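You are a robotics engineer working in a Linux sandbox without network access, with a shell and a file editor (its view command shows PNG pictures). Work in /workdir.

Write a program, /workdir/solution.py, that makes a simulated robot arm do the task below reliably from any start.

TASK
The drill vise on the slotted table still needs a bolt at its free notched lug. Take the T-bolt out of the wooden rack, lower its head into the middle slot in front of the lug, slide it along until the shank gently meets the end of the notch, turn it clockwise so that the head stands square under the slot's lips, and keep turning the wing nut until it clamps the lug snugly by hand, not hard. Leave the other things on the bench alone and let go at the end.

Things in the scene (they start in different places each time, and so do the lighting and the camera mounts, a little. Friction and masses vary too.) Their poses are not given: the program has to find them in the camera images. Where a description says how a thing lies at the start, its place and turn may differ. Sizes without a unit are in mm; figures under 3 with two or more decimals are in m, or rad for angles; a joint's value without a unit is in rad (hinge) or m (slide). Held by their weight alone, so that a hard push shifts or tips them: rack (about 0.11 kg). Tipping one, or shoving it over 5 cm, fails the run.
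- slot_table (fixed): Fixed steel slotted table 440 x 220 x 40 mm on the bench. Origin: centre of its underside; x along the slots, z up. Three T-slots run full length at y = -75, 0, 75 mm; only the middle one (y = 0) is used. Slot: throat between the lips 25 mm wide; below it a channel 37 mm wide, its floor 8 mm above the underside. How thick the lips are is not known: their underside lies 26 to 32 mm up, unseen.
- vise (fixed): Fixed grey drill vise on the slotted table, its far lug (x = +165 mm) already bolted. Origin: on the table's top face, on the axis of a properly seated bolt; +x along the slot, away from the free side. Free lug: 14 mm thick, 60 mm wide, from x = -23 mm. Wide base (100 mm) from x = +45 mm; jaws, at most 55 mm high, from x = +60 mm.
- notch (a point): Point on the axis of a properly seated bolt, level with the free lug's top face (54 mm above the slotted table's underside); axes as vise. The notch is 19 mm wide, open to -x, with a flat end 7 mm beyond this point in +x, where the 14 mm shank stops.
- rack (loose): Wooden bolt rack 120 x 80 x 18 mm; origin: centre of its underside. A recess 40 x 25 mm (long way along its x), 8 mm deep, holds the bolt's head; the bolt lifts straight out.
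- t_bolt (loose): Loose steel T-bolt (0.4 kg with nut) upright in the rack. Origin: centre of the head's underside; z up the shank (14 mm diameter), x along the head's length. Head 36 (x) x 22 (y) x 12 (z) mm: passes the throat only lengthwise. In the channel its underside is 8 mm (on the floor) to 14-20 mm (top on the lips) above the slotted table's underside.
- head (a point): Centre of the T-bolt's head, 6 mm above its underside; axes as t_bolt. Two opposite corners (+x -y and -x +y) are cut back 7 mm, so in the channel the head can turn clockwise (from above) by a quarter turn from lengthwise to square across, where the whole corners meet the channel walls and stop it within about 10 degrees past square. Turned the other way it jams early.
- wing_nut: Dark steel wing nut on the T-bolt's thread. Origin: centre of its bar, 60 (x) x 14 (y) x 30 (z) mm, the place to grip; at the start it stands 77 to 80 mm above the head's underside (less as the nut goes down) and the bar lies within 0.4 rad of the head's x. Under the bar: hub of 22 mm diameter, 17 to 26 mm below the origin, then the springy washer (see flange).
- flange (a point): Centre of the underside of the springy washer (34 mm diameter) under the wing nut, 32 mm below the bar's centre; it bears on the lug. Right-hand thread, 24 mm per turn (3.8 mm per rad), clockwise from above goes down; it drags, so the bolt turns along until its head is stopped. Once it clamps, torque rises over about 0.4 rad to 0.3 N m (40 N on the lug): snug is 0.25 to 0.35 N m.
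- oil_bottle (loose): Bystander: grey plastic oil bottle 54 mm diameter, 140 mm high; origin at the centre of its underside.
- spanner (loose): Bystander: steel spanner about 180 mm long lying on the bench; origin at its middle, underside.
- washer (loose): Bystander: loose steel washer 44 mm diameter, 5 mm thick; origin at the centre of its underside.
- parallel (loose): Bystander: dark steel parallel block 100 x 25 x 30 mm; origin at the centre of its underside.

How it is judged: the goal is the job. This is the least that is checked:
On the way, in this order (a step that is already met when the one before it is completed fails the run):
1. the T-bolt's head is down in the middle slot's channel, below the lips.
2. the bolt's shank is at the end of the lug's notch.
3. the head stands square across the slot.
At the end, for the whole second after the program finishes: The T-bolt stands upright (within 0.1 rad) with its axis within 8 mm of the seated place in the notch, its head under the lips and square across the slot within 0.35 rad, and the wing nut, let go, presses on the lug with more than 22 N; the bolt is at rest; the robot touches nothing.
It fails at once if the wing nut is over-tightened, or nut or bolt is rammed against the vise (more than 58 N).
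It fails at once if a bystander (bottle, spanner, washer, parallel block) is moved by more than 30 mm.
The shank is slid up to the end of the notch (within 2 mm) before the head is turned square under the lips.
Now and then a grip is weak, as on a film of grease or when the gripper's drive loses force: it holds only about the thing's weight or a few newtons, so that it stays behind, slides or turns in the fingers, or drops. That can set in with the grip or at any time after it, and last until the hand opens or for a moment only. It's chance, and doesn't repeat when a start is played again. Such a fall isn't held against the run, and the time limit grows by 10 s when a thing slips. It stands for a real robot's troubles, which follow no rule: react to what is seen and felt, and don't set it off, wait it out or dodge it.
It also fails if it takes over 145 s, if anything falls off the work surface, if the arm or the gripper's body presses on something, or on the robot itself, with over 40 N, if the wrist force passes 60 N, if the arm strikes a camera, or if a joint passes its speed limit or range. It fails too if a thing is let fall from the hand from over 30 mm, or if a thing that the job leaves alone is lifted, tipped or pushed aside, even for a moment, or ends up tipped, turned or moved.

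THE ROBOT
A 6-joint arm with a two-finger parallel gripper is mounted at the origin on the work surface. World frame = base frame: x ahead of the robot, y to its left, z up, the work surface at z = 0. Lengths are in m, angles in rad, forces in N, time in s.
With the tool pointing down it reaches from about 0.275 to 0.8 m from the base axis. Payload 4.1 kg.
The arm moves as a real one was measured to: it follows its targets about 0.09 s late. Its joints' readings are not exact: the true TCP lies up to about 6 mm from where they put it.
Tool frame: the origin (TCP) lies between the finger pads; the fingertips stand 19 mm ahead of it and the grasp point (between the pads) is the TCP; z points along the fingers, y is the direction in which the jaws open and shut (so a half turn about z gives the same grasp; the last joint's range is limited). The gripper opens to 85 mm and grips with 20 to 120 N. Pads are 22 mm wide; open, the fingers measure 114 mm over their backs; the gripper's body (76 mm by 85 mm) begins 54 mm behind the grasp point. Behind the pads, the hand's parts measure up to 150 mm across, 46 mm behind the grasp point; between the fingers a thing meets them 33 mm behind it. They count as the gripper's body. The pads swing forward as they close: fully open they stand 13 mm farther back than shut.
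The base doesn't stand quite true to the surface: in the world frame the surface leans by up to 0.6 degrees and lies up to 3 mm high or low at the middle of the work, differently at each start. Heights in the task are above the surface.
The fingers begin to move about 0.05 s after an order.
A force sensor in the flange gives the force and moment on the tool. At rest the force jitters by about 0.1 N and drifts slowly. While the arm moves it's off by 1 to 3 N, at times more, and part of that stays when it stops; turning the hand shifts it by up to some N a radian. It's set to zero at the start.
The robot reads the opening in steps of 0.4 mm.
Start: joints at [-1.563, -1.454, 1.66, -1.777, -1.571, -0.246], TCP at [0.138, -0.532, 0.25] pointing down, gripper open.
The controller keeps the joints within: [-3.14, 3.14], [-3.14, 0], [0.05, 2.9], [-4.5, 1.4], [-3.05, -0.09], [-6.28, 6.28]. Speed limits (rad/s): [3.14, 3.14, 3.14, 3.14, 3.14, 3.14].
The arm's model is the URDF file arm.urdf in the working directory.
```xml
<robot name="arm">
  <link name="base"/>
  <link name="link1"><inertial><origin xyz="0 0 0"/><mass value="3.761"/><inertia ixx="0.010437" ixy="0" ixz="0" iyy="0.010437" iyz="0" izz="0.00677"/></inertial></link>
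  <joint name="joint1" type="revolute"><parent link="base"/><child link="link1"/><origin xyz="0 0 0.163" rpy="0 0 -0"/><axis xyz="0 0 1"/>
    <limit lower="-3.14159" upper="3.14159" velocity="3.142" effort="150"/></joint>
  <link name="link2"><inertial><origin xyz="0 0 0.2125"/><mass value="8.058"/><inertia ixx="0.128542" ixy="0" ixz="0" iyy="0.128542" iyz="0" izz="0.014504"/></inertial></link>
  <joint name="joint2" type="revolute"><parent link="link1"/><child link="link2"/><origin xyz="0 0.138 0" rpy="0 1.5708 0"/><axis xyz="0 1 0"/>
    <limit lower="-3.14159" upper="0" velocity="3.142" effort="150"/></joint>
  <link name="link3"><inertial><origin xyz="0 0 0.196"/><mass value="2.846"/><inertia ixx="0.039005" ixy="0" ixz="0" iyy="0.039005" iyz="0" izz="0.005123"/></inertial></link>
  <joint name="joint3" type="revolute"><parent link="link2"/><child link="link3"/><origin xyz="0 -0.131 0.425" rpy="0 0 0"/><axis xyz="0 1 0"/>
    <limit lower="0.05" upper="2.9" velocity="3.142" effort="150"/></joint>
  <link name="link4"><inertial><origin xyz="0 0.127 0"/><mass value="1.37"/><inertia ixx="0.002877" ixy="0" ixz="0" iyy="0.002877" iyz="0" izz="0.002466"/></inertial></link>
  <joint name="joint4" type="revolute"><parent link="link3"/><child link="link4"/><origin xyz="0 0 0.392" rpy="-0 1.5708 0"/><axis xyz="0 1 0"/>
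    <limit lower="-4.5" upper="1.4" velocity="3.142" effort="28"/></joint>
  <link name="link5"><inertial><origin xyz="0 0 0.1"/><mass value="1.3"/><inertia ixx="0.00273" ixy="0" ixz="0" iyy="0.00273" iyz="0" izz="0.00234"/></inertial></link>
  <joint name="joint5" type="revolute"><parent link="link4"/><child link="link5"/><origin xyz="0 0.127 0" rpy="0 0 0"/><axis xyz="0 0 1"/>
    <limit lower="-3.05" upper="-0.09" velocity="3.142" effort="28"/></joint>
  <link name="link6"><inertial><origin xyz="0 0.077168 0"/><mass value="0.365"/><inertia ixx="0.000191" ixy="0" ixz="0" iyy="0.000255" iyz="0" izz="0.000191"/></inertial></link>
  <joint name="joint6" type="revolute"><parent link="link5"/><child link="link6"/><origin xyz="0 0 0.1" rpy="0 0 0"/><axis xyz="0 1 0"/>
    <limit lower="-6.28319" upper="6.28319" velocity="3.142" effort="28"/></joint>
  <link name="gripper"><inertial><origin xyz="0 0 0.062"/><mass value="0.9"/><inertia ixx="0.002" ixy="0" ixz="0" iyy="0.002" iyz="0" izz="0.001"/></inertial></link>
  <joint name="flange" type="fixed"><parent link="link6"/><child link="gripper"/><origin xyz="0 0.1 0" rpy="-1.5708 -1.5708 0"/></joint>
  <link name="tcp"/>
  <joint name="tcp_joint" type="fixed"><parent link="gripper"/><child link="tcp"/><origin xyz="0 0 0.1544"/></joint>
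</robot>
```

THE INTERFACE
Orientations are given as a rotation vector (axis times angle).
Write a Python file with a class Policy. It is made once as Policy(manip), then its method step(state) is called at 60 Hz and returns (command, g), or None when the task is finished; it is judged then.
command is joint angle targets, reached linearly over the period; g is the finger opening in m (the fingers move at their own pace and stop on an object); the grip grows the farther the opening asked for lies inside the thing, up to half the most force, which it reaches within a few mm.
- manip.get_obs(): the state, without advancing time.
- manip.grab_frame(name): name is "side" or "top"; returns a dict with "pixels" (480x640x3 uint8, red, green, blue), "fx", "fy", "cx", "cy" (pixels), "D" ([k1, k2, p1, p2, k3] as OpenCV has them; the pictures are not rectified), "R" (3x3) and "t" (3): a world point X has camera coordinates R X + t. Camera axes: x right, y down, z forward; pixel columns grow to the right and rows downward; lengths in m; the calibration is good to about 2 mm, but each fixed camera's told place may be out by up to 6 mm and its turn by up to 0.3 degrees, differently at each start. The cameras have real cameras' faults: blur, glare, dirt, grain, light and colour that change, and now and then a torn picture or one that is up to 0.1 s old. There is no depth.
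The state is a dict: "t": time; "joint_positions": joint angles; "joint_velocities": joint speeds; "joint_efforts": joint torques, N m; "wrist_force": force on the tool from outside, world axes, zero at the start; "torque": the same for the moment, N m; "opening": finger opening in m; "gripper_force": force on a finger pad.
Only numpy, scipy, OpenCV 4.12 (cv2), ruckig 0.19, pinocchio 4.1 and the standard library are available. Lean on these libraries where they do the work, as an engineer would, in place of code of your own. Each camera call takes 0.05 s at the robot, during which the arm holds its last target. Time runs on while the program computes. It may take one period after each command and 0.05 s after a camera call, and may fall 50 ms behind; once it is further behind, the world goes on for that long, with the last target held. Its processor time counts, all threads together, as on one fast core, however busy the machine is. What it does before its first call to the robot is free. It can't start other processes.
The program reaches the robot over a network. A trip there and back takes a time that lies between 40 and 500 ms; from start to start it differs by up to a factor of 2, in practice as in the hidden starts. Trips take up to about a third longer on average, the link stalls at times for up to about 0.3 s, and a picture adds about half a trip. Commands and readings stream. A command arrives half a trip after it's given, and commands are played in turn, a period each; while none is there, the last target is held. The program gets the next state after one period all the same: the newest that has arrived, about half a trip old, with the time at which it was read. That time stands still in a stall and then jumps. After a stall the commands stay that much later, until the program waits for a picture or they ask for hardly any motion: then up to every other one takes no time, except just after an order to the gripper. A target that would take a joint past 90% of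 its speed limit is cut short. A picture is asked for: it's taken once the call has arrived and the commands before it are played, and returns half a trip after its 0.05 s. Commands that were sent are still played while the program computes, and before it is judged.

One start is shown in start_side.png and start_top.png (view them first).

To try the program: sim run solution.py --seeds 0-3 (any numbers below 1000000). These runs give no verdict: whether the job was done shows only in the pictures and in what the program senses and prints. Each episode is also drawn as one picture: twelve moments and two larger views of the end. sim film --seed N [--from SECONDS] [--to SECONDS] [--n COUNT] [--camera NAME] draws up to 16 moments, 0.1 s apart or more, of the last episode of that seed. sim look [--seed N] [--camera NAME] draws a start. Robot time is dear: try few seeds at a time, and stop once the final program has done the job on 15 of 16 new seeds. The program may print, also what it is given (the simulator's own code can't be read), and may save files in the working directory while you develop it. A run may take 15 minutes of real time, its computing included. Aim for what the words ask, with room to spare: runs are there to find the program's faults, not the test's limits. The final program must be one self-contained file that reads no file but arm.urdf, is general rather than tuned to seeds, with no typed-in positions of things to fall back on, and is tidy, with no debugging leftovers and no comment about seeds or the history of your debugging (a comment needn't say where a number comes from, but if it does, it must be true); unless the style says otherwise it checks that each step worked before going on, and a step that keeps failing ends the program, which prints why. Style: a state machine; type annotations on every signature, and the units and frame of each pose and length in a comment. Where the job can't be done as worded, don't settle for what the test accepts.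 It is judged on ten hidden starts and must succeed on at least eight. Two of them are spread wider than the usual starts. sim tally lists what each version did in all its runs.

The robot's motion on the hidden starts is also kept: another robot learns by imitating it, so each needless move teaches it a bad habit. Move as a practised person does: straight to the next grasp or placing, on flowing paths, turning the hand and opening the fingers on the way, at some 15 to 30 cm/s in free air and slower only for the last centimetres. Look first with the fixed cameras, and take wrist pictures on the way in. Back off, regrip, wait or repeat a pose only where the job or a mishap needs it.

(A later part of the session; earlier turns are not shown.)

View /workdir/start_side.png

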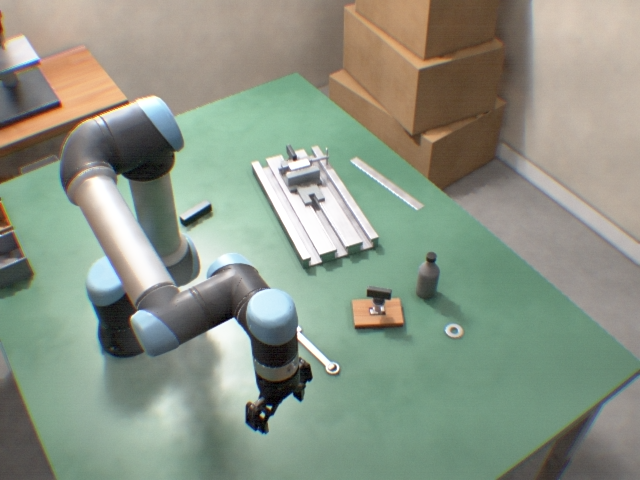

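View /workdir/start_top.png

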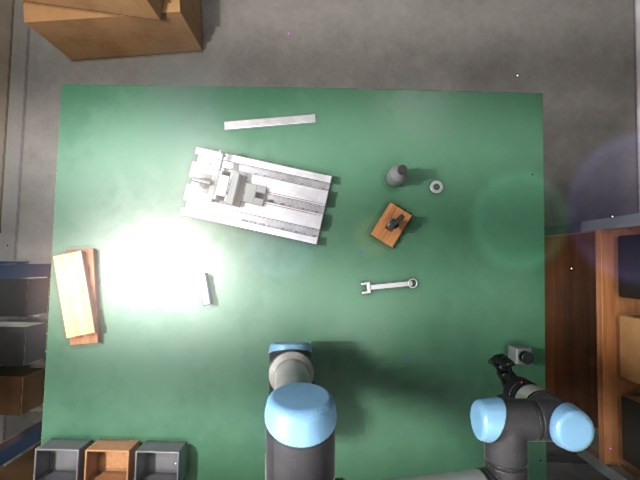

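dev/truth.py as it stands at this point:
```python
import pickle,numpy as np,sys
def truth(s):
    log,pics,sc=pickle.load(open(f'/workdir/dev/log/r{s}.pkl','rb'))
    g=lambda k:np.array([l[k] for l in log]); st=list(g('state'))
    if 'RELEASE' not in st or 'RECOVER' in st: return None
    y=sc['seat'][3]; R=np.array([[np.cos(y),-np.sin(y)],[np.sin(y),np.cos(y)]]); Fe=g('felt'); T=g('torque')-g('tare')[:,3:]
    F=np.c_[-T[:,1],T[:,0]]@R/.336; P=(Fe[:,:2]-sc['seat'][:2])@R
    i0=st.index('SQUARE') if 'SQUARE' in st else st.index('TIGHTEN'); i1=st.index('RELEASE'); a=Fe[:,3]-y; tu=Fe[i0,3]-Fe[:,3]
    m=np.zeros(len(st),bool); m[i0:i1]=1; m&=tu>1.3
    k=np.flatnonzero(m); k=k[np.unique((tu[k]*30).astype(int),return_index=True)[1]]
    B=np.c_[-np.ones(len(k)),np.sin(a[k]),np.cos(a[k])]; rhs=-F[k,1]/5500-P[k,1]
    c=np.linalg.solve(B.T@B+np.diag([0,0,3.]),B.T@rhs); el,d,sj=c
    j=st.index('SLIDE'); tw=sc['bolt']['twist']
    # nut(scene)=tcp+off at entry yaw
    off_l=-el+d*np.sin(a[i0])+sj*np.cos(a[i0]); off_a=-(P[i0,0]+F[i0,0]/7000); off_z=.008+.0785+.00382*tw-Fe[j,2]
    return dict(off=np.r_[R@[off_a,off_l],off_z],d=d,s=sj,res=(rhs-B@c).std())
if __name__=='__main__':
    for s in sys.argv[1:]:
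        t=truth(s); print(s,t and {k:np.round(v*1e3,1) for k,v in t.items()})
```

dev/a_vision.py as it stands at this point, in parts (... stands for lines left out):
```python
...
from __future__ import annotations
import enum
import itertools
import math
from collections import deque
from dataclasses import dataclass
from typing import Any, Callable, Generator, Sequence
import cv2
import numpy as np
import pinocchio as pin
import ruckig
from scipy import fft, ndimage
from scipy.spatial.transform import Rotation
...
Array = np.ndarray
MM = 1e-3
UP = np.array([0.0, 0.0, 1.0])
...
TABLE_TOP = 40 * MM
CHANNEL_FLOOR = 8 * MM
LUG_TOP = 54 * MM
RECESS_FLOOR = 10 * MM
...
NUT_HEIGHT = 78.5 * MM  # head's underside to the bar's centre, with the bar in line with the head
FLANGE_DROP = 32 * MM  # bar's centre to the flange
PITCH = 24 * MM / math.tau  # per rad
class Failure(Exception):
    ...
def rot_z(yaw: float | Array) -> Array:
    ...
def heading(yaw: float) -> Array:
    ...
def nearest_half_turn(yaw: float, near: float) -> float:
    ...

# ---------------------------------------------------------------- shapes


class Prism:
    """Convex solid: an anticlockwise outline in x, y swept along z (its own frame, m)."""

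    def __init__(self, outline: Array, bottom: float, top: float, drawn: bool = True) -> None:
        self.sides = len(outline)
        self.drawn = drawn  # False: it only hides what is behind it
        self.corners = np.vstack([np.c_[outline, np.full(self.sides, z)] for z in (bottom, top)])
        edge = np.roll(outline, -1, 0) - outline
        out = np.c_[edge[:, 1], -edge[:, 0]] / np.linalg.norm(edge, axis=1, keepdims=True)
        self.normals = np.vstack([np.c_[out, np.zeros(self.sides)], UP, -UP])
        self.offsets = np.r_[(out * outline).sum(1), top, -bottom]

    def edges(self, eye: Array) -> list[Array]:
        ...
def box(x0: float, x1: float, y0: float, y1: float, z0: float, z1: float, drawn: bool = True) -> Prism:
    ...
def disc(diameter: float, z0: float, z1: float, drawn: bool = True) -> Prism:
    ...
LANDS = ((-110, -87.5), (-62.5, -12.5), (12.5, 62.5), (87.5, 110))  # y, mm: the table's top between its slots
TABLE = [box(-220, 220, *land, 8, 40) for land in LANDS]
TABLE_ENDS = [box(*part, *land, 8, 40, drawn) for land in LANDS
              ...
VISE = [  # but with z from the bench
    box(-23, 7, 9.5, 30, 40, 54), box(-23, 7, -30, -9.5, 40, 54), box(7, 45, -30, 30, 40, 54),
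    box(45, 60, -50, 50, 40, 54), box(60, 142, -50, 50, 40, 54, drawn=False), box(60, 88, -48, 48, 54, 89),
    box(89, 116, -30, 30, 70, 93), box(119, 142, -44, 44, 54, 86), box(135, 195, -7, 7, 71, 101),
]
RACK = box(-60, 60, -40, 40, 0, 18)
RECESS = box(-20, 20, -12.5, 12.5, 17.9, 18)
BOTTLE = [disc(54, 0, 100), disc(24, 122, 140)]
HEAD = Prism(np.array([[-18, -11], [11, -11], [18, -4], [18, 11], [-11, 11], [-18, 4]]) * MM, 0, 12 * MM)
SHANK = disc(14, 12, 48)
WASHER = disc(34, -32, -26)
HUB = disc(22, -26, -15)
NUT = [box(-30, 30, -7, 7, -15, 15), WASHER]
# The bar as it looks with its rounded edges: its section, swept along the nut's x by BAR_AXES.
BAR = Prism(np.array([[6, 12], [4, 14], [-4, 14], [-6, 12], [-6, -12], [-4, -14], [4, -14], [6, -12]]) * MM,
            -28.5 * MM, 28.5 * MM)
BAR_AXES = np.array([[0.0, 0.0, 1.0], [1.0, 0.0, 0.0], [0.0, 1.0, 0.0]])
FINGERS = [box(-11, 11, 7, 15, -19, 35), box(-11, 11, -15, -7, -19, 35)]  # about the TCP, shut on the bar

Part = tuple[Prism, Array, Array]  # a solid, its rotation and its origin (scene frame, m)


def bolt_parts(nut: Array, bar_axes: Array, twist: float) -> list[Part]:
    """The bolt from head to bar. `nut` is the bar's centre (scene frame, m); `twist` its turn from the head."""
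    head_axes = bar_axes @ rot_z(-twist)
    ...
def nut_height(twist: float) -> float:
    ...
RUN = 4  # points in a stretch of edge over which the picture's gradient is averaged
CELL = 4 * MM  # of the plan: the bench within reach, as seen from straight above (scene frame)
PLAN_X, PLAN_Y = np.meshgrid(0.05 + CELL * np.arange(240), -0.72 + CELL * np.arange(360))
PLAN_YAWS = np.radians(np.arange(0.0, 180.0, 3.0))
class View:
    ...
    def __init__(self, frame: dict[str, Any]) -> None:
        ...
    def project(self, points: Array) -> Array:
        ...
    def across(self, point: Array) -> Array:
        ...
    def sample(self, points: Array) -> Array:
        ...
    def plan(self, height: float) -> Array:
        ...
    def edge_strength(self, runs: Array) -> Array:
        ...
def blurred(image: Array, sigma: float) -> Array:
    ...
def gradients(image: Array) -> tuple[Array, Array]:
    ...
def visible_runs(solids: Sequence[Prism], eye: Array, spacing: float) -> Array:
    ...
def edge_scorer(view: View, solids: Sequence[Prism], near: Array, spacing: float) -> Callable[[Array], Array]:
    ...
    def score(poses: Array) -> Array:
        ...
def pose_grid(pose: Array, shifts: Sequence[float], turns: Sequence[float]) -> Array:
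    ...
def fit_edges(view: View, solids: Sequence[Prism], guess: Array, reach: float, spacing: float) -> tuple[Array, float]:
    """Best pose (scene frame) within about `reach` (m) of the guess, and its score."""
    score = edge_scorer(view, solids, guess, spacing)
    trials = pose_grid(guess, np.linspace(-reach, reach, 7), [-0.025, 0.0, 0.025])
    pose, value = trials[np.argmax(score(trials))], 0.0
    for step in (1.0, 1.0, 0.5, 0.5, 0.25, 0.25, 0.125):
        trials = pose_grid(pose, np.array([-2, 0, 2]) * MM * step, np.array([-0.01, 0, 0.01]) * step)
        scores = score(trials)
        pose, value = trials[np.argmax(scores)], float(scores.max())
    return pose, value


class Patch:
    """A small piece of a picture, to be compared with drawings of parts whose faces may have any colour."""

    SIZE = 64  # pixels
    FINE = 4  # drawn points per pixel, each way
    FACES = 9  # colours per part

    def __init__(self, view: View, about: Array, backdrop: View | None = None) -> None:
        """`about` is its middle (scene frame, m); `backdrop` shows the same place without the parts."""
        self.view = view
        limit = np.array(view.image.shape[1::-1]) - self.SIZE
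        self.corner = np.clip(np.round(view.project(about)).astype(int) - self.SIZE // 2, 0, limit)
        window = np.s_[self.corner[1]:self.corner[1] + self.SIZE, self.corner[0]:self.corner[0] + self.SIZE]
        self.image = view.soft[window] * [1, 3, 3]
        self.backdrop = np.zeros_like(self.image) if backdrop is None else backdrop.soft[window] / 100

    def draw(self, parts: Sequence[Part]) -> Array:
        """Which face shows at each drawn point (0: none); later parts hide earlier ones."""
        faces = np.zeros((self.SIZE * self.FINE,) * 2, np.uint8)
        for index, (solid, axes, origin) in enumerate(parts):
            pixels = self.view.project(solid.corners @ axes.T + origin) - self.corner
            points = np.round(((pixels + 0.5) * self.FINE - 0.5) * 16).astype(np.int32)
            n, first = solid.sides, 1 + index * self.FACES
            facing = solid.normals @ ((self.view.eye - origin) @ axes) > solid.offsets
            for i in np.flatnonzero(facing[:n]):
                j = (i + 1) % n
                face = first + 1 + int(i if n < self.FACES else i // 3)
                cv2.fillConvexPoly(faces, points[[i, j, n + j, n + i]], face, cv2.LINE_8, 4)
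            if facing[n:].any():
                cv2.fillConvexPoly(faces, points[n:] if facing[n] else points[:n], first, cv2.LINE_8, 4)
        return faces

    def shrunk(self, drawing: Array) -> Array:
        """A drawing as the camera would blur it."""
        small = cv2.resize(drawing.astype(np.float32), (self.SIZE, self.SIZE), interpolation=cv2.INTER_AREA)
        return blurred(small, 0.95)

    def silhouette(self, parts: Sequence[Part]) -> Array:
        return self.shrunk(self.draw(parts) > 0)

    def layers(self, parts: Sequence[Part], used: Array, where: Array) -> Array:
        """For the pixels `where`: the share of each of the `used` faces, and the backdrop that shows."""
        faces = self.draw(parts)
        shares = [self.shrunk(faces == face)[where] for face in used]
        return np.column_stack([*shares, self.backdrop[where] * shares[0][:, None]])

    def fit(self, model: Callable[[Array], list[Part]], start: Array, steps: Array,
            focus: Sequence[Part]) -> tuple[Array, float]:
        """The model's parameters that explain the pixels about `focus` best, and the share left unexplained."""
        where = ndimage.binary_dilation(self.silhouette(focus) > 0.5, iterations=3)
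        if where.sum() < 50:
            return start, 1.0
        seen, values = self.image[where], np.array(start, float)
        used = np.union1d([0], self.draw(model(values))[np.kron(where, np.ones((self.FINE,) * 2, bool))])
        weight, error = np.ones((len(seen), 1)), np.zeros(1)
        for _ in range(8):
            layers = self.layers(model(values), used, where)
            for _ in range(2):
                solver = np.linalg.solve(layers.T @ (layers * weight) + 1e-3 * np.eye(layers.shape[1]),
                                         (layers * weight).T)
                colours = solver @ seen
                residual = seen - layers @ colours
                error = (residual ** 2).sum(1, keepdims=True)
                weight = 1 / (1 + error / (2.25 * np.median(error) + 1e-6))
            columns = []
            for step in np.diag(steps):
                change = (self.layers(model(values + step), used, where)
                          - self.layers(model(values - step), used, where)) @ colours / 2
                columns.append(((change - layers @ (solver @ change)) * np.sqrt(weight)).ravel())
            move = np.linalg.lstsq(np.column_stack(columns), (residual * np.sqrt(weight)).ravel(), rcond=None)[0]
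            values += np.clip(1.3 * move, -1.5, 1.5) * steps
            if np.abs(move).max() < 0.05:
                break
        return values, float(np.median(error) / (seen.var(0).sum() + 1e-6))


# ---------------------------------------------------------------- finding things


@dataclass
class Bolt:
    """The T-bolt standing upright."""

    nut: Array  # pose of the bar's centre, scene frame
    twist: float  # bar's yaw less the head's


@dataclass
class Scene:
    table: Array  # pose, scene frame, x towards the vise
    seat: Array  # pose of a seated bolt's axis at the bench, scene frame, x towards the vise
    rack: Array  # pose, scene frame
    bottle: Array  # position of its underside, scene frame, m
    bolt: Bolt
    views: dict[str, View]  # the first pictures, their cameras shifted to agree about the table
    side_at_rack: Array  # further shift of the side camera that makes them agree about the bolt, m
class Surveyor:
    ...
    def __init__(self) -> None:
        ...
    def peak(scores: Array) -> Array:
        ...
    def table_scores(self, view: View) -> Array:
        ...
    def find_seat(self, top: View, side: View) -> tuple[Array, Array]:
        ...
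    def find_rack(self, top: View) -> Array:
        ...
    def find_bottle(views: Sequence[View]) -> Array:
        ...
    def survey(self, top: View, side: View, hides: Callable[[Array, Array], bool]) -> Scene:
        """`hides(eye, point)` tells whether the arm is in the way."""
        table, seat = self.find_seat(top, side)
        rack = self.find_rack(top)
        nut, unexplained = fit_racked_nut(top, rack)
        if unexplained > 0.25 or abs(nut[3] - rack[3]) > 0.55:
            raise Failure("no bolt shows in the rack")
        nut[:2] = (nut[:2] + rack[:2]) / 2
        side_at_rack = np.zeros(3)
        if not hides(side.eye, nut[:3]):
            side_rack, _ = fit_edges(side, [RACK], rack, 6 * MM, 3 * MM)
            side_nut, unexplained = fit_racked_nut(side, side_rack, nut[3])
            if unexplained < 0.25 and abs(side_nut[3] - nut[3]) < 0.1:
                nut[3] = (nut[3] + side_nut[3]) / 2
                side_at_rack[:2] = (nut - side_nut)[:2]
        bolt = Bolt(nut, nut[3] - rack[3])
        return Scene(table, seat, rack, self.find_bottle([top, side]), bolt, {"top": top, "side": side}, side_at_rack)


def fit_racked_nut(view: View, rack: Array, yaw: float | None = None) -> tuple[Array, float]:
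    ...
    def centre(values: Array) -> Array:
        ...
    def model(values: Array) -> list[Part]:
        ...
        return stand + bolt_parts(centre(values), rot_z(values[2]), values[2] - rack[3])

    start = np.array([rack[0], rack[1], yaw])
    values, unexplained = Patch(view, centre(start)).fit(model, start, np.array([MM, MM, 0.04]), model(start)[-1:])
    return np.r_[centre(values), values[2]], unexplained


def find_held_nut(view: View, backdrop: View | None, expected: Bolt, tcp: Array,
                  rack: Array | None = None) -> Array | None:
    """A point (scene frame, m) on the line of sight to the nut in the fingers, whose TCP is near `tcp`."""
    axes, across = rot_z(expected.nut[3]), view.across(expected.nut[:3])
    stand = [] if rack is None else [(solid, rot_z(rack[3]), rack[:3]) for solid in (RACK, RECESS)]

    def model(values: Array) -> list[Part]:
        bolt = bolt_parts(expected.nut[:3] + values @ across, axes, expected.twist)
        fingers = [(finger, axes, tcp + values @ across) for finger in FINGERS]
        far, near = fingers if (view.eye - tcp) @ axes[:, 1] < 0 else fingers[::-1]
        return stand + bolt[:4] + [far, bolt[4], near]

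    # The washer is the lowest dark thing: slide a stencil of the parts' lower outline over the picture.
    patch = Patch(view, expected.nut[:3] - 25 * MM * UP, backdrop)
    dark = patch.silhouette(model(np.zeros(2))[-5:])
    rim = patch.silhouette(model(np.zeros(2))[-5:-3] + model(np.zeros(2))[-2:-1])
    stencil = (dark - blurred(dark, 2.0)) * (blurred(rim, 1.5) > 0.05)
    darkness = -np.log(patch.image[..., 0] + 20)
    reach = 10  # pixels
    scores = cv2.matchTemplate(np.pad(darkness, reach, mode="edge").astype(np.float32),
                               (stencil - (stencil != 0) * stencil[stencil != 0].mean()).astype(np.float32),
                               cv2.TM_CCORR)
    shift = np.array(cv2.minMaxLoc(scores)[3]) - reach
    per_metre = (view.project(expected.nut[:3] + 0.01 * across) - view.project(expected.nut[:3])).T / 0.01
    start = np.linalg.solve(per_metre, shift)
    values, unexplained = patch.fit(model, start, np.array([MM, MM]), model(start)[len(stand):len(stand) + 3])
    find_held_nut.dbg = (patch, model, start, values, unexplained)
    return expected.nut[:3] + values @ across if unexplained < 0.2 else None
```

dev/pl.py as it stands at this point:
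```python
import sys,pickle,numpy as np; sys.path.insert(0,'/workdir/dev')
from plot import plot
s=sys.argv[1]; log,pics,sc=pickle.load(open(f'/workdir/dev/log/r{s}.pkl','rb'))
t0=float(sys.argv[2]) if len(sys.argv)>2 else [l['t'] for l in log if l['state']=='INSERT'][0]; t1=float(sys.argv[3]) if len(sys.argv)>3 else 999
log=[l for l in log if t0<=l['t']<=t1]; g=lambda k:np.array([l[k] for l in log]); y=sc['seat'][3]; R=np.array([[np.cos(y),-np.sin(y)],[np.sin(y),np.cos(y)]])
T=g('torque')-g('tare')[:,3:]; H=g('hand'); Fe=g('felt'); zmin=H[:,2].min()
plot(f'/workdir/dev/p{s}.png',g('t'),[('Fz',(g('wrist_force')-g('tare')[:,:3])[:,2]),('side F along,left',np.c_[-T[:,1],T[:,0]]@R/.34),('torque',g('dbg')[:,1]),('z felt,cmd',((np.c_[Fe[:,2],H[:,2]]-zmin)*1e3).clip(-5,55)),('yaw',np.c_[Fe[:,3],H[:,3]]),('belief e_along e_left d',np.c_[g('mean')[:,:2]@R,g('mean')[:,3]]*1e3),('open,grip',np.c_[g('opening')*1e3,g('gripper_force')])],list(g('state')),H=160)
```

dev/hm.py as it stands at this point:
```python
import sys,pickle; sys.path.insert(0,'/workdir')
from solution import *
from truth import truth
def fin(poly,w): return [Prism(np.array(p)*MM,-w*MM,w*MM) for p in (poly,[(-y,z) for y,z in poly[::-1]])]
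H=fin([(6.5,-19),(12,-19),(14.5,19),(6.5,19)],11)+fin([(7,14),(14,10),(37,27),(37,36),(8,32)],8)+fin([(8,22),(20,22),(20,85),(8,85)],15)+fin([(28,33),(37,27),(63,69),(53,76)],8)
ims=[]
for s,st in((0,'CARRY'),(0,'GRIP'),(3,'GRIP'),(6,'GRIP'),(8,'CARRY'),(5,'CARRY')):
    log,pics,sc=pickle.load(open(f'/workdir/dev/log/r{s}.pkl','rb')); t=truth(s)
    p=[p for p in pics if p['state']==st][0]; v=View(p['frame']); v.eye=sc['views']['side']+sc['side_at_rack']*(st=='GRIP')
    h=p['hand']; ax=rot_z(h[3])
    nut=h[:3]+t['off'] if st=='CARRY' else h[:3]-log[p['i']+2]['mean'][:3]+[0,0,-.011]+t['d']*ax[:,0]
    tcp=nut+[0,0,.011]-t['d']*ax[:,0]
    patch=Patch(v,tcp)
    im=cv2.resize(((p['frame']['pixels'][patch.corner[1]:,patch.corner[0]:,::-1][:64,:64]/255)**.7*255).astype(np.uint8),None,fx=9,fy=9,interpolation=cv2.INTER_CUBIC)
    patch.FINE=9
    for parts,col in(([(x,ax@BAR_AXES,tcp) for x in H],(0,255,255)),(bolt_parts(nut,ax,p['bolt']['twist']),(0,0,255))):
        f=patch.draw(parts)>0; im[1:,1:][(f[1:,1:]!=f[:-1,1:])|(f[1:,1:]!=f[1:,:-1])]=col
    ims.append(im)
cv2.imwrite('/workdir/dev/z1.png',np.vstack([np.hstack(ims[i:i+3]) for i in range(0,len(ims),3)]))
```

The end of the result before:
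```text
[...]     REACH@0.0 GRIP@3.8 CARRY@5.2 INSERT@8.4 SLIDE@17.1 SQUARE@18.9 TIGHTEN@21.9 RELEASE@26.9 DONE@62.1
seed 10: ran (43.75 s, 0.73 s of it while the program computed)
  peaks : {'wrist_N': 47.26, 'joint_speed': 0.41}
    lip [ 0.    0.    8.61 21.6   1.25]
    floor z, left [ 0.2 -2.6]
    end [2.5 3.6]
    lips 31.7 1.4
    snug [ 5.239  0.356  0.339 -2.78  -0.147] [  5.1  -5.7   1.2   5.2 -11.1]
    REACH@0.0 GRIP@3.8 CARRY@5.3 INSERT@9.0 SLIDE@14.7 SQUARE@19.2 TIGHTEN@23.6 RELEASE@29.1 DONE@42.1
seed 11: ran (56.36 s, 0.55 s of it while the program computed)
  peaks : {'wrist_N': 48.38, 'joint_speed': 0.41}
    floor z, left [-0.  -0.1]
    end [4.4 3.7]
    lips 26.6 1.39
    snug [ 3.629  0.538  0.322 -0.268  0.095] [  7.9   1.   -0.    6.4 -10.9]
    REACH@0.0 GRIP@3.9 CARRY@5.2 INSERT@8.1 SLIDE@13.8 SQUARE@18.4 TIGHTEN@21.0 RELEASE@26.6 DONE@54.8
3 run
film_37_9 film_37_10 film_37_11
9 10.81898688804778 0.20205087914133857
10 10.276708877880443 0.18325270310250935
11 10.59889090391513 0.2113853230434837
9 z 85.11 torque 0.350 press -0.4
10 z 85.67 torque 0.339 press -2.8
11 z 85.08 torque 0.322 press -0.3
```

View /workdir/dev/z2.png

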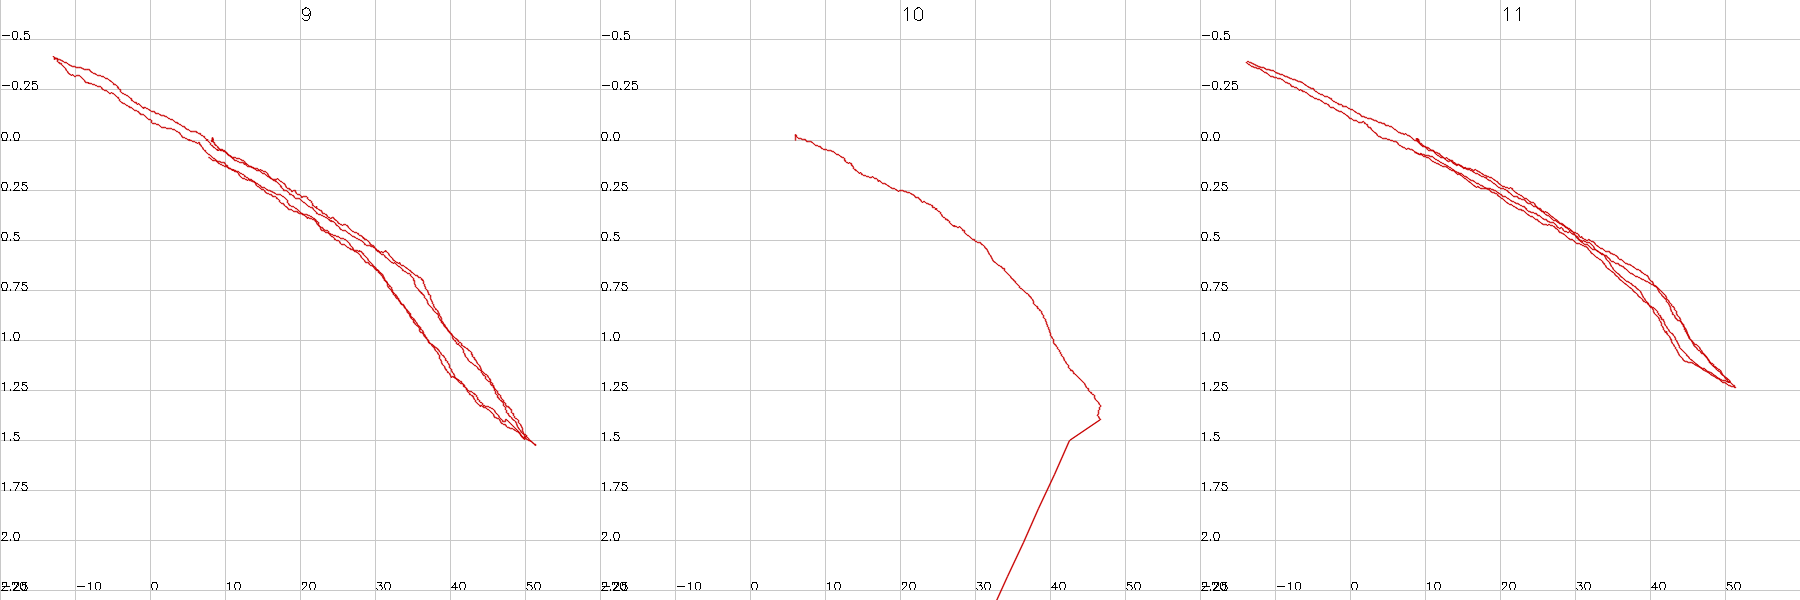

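```bash
cd /workdir; python - <<'E'
s=open('dev/a_vision.py').read()
s=s.replace('''top: float, drawn: bool = True) -> None:
        self.sides = len(outline)
''','''top: float, drawn: bool = True, black: bool = False) -> None:
        self.sides = len(outline)
        self.black = black  # True: one colour all over, shared with the other black solids
''')
s=s.replace('''FINGERS = [box(-11, 11, 7, 15, -19, 35), box(-11, 11, -15, -7, -19, 35)]  # about the TCP, shut on the bar
''','''# The fingers shut on the bar, likewise, about the TCP: each link's half width and its outline in y, z (mm).
LINKS = (
    (11, [(6.5, -19), (15, -19), (18, 19), (6.5, 19)]),
    (9, [(7, 10), (17, 8), (37, 23), (37, 36), (8, 32)]),
    (9, [(28, 33), (37, 23), (65, 69), (53, 76)]),
    (16, [(8, 22), (20, 22), (20, 85), (8, 85)]),
    (12, [(0, 75), (60, 65), (60, 78), (40, 100), (0, 100)]),
)
FINGERS = [[Prism(np.array(outline)[::side] * [side, 1] * MM, -half * MM, half * MM, black=True)
            for half, outline in LINKS] for side in (1, -1)]
''')
s=s.replace('''            n, first = solid.sides, 1 + index * self.FACES
''','''            if solid.black:
                cv2.fillConvexPoly(faces, cv2.convexHull(points), 255, cv2.LINE_8, 4)
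                continue
            n, first = solid.sides, 1 + index * self.FACES
''')
a=s.index("def find_held_nut(")
s=s[:a]+'''def find_held_nut(view: View, backdrop: View | None, expected: Bolt, tcp: Array,
                  rack: Array | None = None) -> tuple[Array, Array] | None:
    """Points (scene frame, m) on the lines of sight to the nut in the fingers and to the TCP, which is near `tcp`."""
    axes, across = rot_z(expected.nut[3]), view.across(tcp)
    far, near = FINGERS if (view.eye - tcp) @ axes[:, 1] < 0 else FINGERS[::-1]

    def fingers(links: Sequence[Prism], shift: Array) -> list[Part]:
        return [(link, axes @ BAR_AXES, tcp + shift @ across) for link in links]

    def bolt(shift: Array) -> list[Part]:
        return bolt_parts(expected.nut[:3] + shift @ across, axes, expected.twist)

    def model(shifts: Array) -> list[Part]:
        parts = bolt(shifts[:2] + shifts[2:] @ SLIDES)
        stand = [] if rack is None else [(solid, rot_z(rack[3]), rack[:3] + shifts[:2] @ across * 0) for solid in (RACK, RECESS)]
        return stand + parts[:4] + fingers(far, shifts[:2]) + parts[4:] + fingers(near, shifts[:2])

    SLIDES = np.eye(2)
    patch = Patch(view, tcp - 15 * MM * UP, backdrop)
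    zero = np.zeros(2)
    dark = patch.silhouette(fingers(far + near, zero) + bolt(zero)[3:])
    lower = patch.silhouette(fingers(far[:3] + near[:3], zero) + bolt(zero)[3:])
    stencil = (dark - blurred(dark, 2.0)) * (blurred(lower, 1.5) > 0.05)
    stencil -= (stencil != 0) * stencil[stencil != 0].mean()
    darkness = -np.log(patch.image[..., 0] + 20)
    reach = 7  # pixels
    scores = cv2.matchTemplate(np.pad(darkness, reach, mode="edge").astype(np.float32), stencil.astype(np.float32),
                               cv2.TM_CCORR)
    per_metre = (view.project(tcp + 0.01 * across) - view.project(tcp)).T / 0.01
    start = np.linalg.solve(per_metre, np.array(cv2.minMaxLoc(scores)[3]) - reach)
    focus = bolt(start)[FOC:] + fingers(far[:NL] + near[:NL], start)
    values, unexplained = patch.fit(model, np.r_[start, zero], np.full(4, MM), focus)
    find_held_nut.dbg = (patch, model, start, values, unexplained)
    if unexplained > 0.2:
        return None
    return expected.nut[:3] + (values[:2] + values[2:]) @ across, tcp + values[:2] @ across

FOC=0;NL=2
'''
open('dev/a_vision.py','w').write(s)
E
cat > dev/ev.py <<'E'
import sys,pickle,time; sys.path.insert(0,'/workdir/dev')
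import a_vision as A; from a_vision import *
from truth import truth
np.set_printoptions(precision=1,suppress=True,linewidth=220)
S=Surveyor()
def load(seeds):
    D=[]
    for s in seeds:
        t=truth(s)
        if not t: continue
        log,pics,sc=pickle.load(open(f'/workdir/dev/log/r{s}.pkl','rb'))
        top,side=[View(p['frame']) for p in pics if p['state']=='SURVEY'][-2:]
        new=S.survey(top,side,lambda e,p:not sc['side_at_rack'].any())
        D.append((s,t,pics,sc,new,{st:View([p for p in pics if p['state']==st][0]['frame']) for st in('GRIP','CARRY')}))
    return D
def ev(d,ims=None):
    s,t,pics,sc,new,V=d; out=[];un=[]
    for st in('GRIP','CARRY'):
        p=[p for p in pics if p['state']==st][0]; ir=st=='GRIP'; v=V[st]; v.eye=new.views['side'].eye+new.side_at_rack*ir; h=p['hand']; ax=rot_z(h[3])
        tcp=h[:3].copy(); d0=0 if ir else t['d']*.8
        if not ir: tcp+=new.seat[:3]-sc['seat'][:3]+t['off']+[0,0,.011]-t['d']*ax[:,0]+np.array([.003,-.002,0])*(-1)**s
        ex=Bolt(np.r_[tcp-[0,0,.011]+d0*ax[:,0],h[3]],p['bolt']['twist'])
        A.find_held_nut(v,None if ir else new.views['side'],ex,tcp,new.rack if ir else None)
        patch,model,s0,val,u=A.find_held_nut.dbg; ac=v.across(tcp); nut=ex.nut[:3]+(val[:2]+val[2:4])@ac; tc=tcp+val[:2]@ac; un.append(u)
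        dd=np.linalg.solve(ac@np.c_[ax[:,0],UP],ac@(nut-tc))
        if ir: out+=[*(ac@(nut-tc)-ac@(t['d']*ax[:,0]-.011*UP))]
        else:
            tn=h[:3]+t['off']+new.seat[:3]-sc['seat'][:3]; tt=tn+[0,0,.011]-t['d']*ax[:,0]; f=heading(new.seat[3]); l=np.cross(UP,f)
            G=np.linalg.inv(ac@np.c_[f,l])
            out+=[*(G@ac@(nut-tn)),*(G@ac@(tc-tt))]
        if ims is not None:
            im=cv2.resize(((p['frame']['pixels'][patch.corner[1]:,patch.corner[0]:,::-1][:64,:64]/255)**.7*255).astype(np.uint8),None,fx=5,fy=5,interpolation=cv2.INTER_CUBIC)
            f=cv2.resize((patch.draw(model(val)).astype(int)+8)//9,(320,320),interpolation=0); im[1:,1:][(f[1:,1:]!=f[:-1,1:])|(f[1:,1:]!=f[1:,:-1])]=(0,0,255); cv2.putText(im,str(s),(5,20),0,.6,(0,255,255),2); ims.append(im)
    return np.array(out)*1e3,un
def report(D,show=False):
    ims=[] if show else None; R=[ev(d,ims) for d in D]; E=np.array([r[0] for r in R])
    if show:
        print('grip rel(u,v) | hover nut along,left | hover tcp along,left')
        for d,r in zip(D,R): print(d[0],r[0],np.array(r[1])*100,'d=%.1f'%(d[1]['d']*1e3))
        while len(ims)%6: ims.append(ims[0]*0)
        cv2.imwrite('/workdir/dev/z1.png',np.vstack([np.hstack(ims[i:i+6]) for i in range(0,len(ims),6)]))
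    print('mean',E.mean(0),'std',E.std(0),'un %.4f'%np.mean([r[1] for r in R]))
if __name__=='__main__':
    D=load([0,1,3,4,5,6,8,9,10,11]); t=time.process_time(); report(D,1); print((time.process_time()-t)/20)
    for A.FOC,A.NL in((2,2),(3,2),(0,3),(3,3),(0,1)): print(A.FOC,A.NL,end=' '); report(D)
E
OMP_NUM_THREADS=1 python dev/ev.py
```

View /workdir/dev/z1.png

```text
grip rel(u,v) | hover nut along,left | hover tcp along,left
0 [ -1.1 -12.5  -4.9   0.9   1.   -0.3] [4.2 9.9] d=2.5
1 [ -1.3  -0.9   1.7  -3.1   9.4 -10.7] [3.2 5. ] d=0.7
3 [-3.  -2.1  2.1 -0.2 11.4 -3.1] [5.1 1.9] d=3.0
4 [-0.7 -8.4  4.8 -2.5  6.7 -4.5] [ 6.9 15.3] d=10.4
5 [-5.4 -7.3  3.5 -5.  10.9 -6.4] [5.3 7. ] d=5.8
6 [-1.5 -0.4  3.8 -4.9 12.8 -6.9] [4.3 5.6] d=0.7
8 [ -4.2   1.1   4.   -6.7   9.  -10.2] [3.3 2.7] d=3.9
9 [ -1.3 -11.1 -15.9  -4.2  -9.2 -11. ] [4.1 3.8] d=5.2
10 [-4.2 -2.2  2.3 -2.4  3.8 -3.2] [3.2 6.1] d=5.7
11 [ -2.7 -13.6   4.3  -0.1   8.6  -0.5] [3.3 5.6] d=7.2
mean [-2.5 -5.7  0.6 -2.8  6.4 -5.7] std [1.5 5.2 6.1 2.3 6.2 3.8] un 0.0530
0.21376588870000007
2 2 mean [-2.4 -6.3  1.3 -3.6  6.3 -5.9] std [1.6 5.  6.7 2.1 6.4 3.8] un 0.0693
3 2 mean [-2.2 -6.8  1.3 -3.3  6.3 -5.8] std [1.8 4.9 7.1 2.1 6.6 3.6] un 0.0838
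0 3 mean [-1.3 -5.6  0.5 -2.5  4.  -5.9] std [1.3 5.9 6.6 2.4 5.6 4.4] un 0.0609
3 3 mean [-1.  -6.3  1.1 -3.1  3.8 -5.7] std [1.6 5.4 7.  2.2 5.5 4.4] un 0.0884
0 1 mean [-2.5 -5.7  0.8 -2.8  7.8 -5.3] std [1.9 4.6 6.  2.1 5.7 3.5] un 0.0461
```

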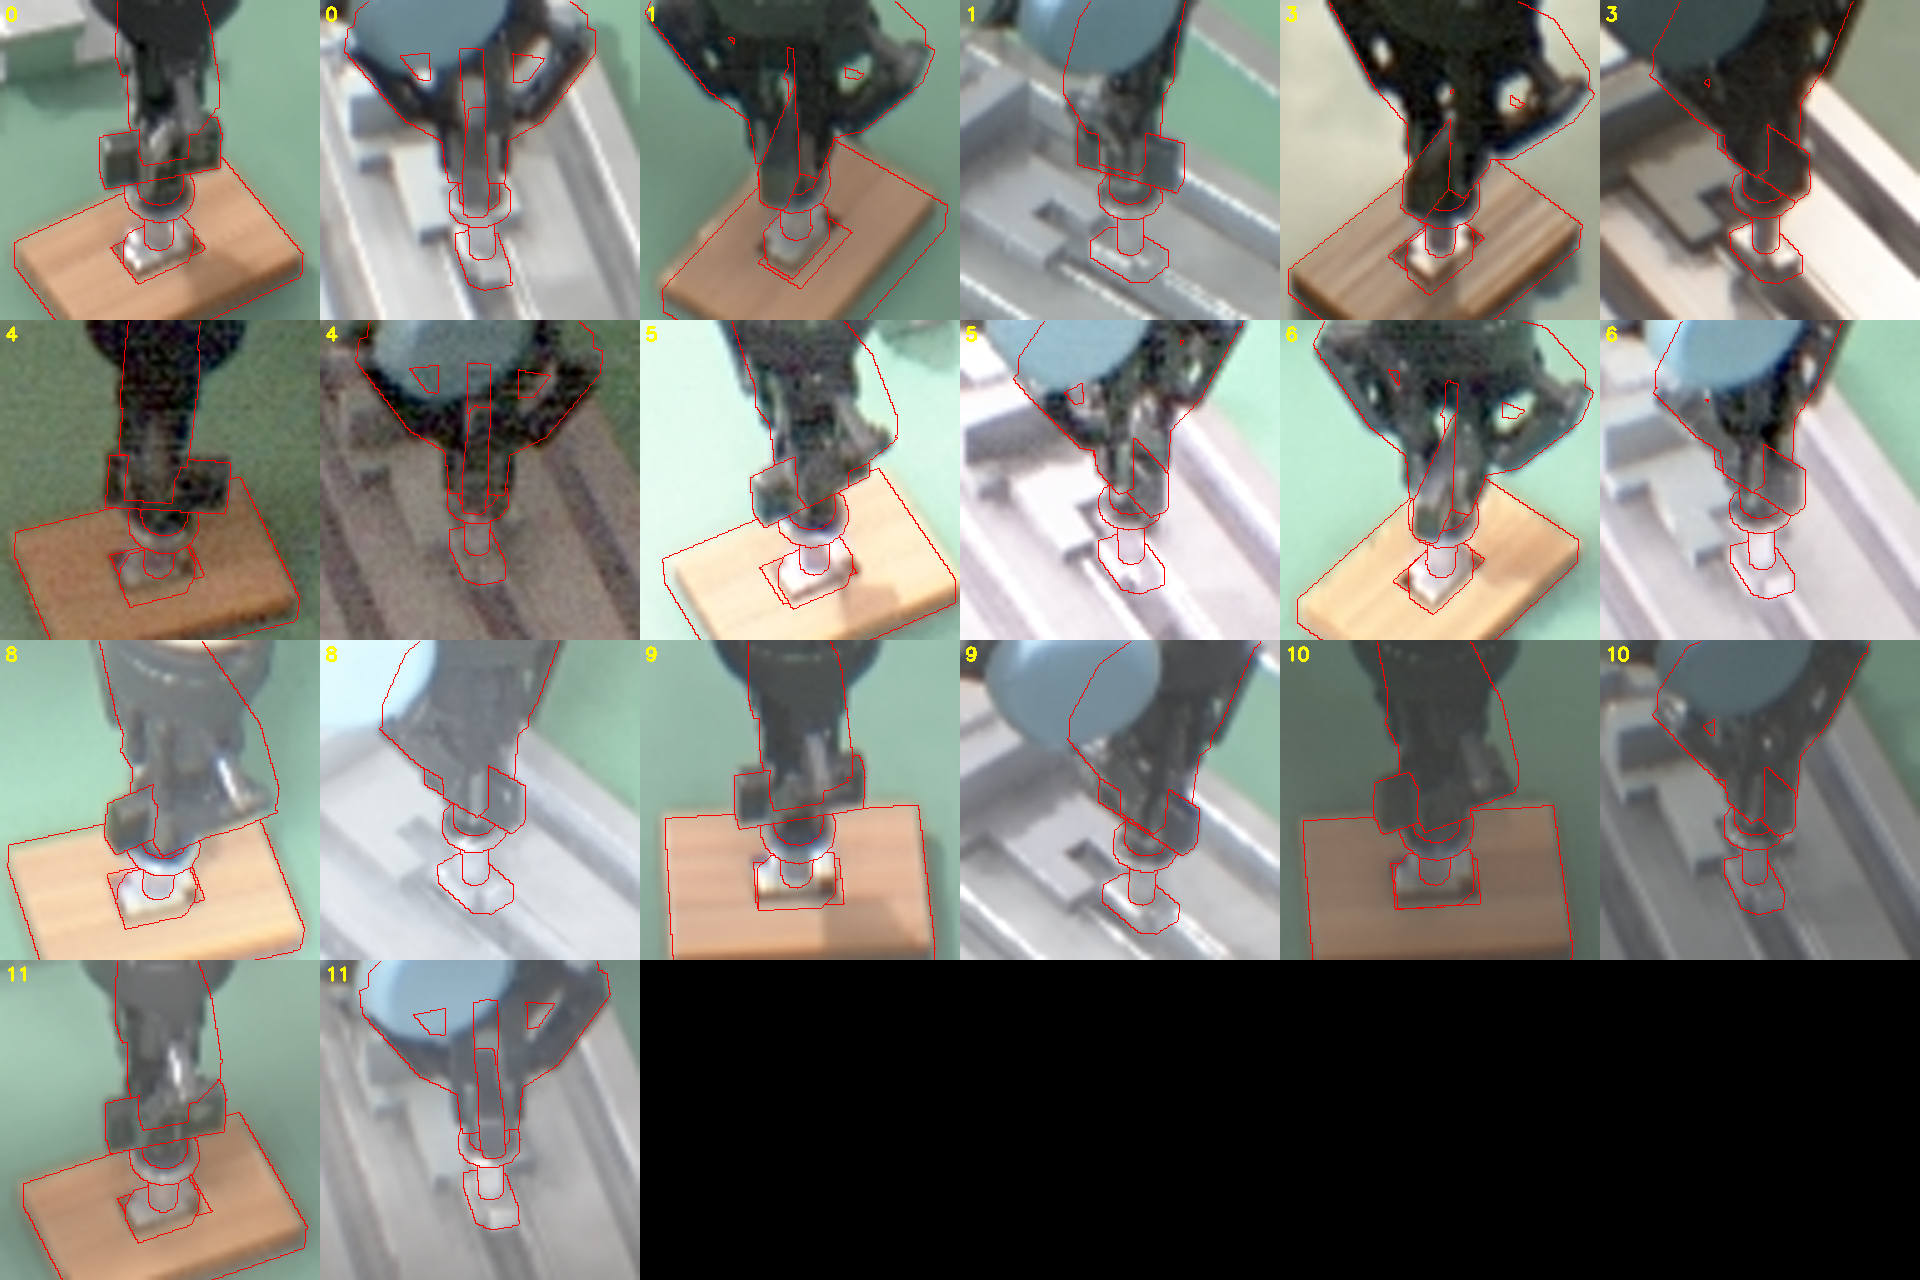

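```bash
cd /workdir; cat > dev/prof.py <<'E'
from ev import *
D=load([0,1,3,5,6,8,9,10]); rows=[]
for d in D:
    s,t,pics,sc,new,V=d; e=ev(d)[0]; row=[]
    for n in('side','top'):
        v=new.views[n]; Y,X=np.meshgrid(np.arange(160,-160,-1/3),np.arange(70,-140,-1.))
        P=np.dstack([X,Y,X*0+40])*MM@rot_z(new.seat[3]).T+new.seat[:3]
        f=[p for p in pics if p['state']=='SURVEY' and p['name']==n][-1]['frame']['pixels']
        im=cv2.remap(f,v.project(P),None,cv2.INTER_CUBIC)[...,::-1].copy()
        for y in(-110,-87.5,-62.5,-12.5,12.5,62.5,87.5,110):
            u=int((160-y)*3); cv2.line(im,(u,150),(u,180),(0,0,255))
            if n=='side': u=int((160-y-e[3])*3); cv2.line(im,(u,180),(u,210),(255,0,0))
        for x in(7,-23): cv2.line(im,(380,70-x),(420,70-x),(0,0,255))
        cv2.putText(im,str(s),(5,20),0,.7,(0,255,255),2); row.append(im)
    rows.append(np.hstack(row))
cv2.imwrite('/workdir/dev/z1.png',np.vstack(rows))
E
OMP_NUM_THREADS=1 python dev/prof.py
```

View /workdir/dev/z1.png

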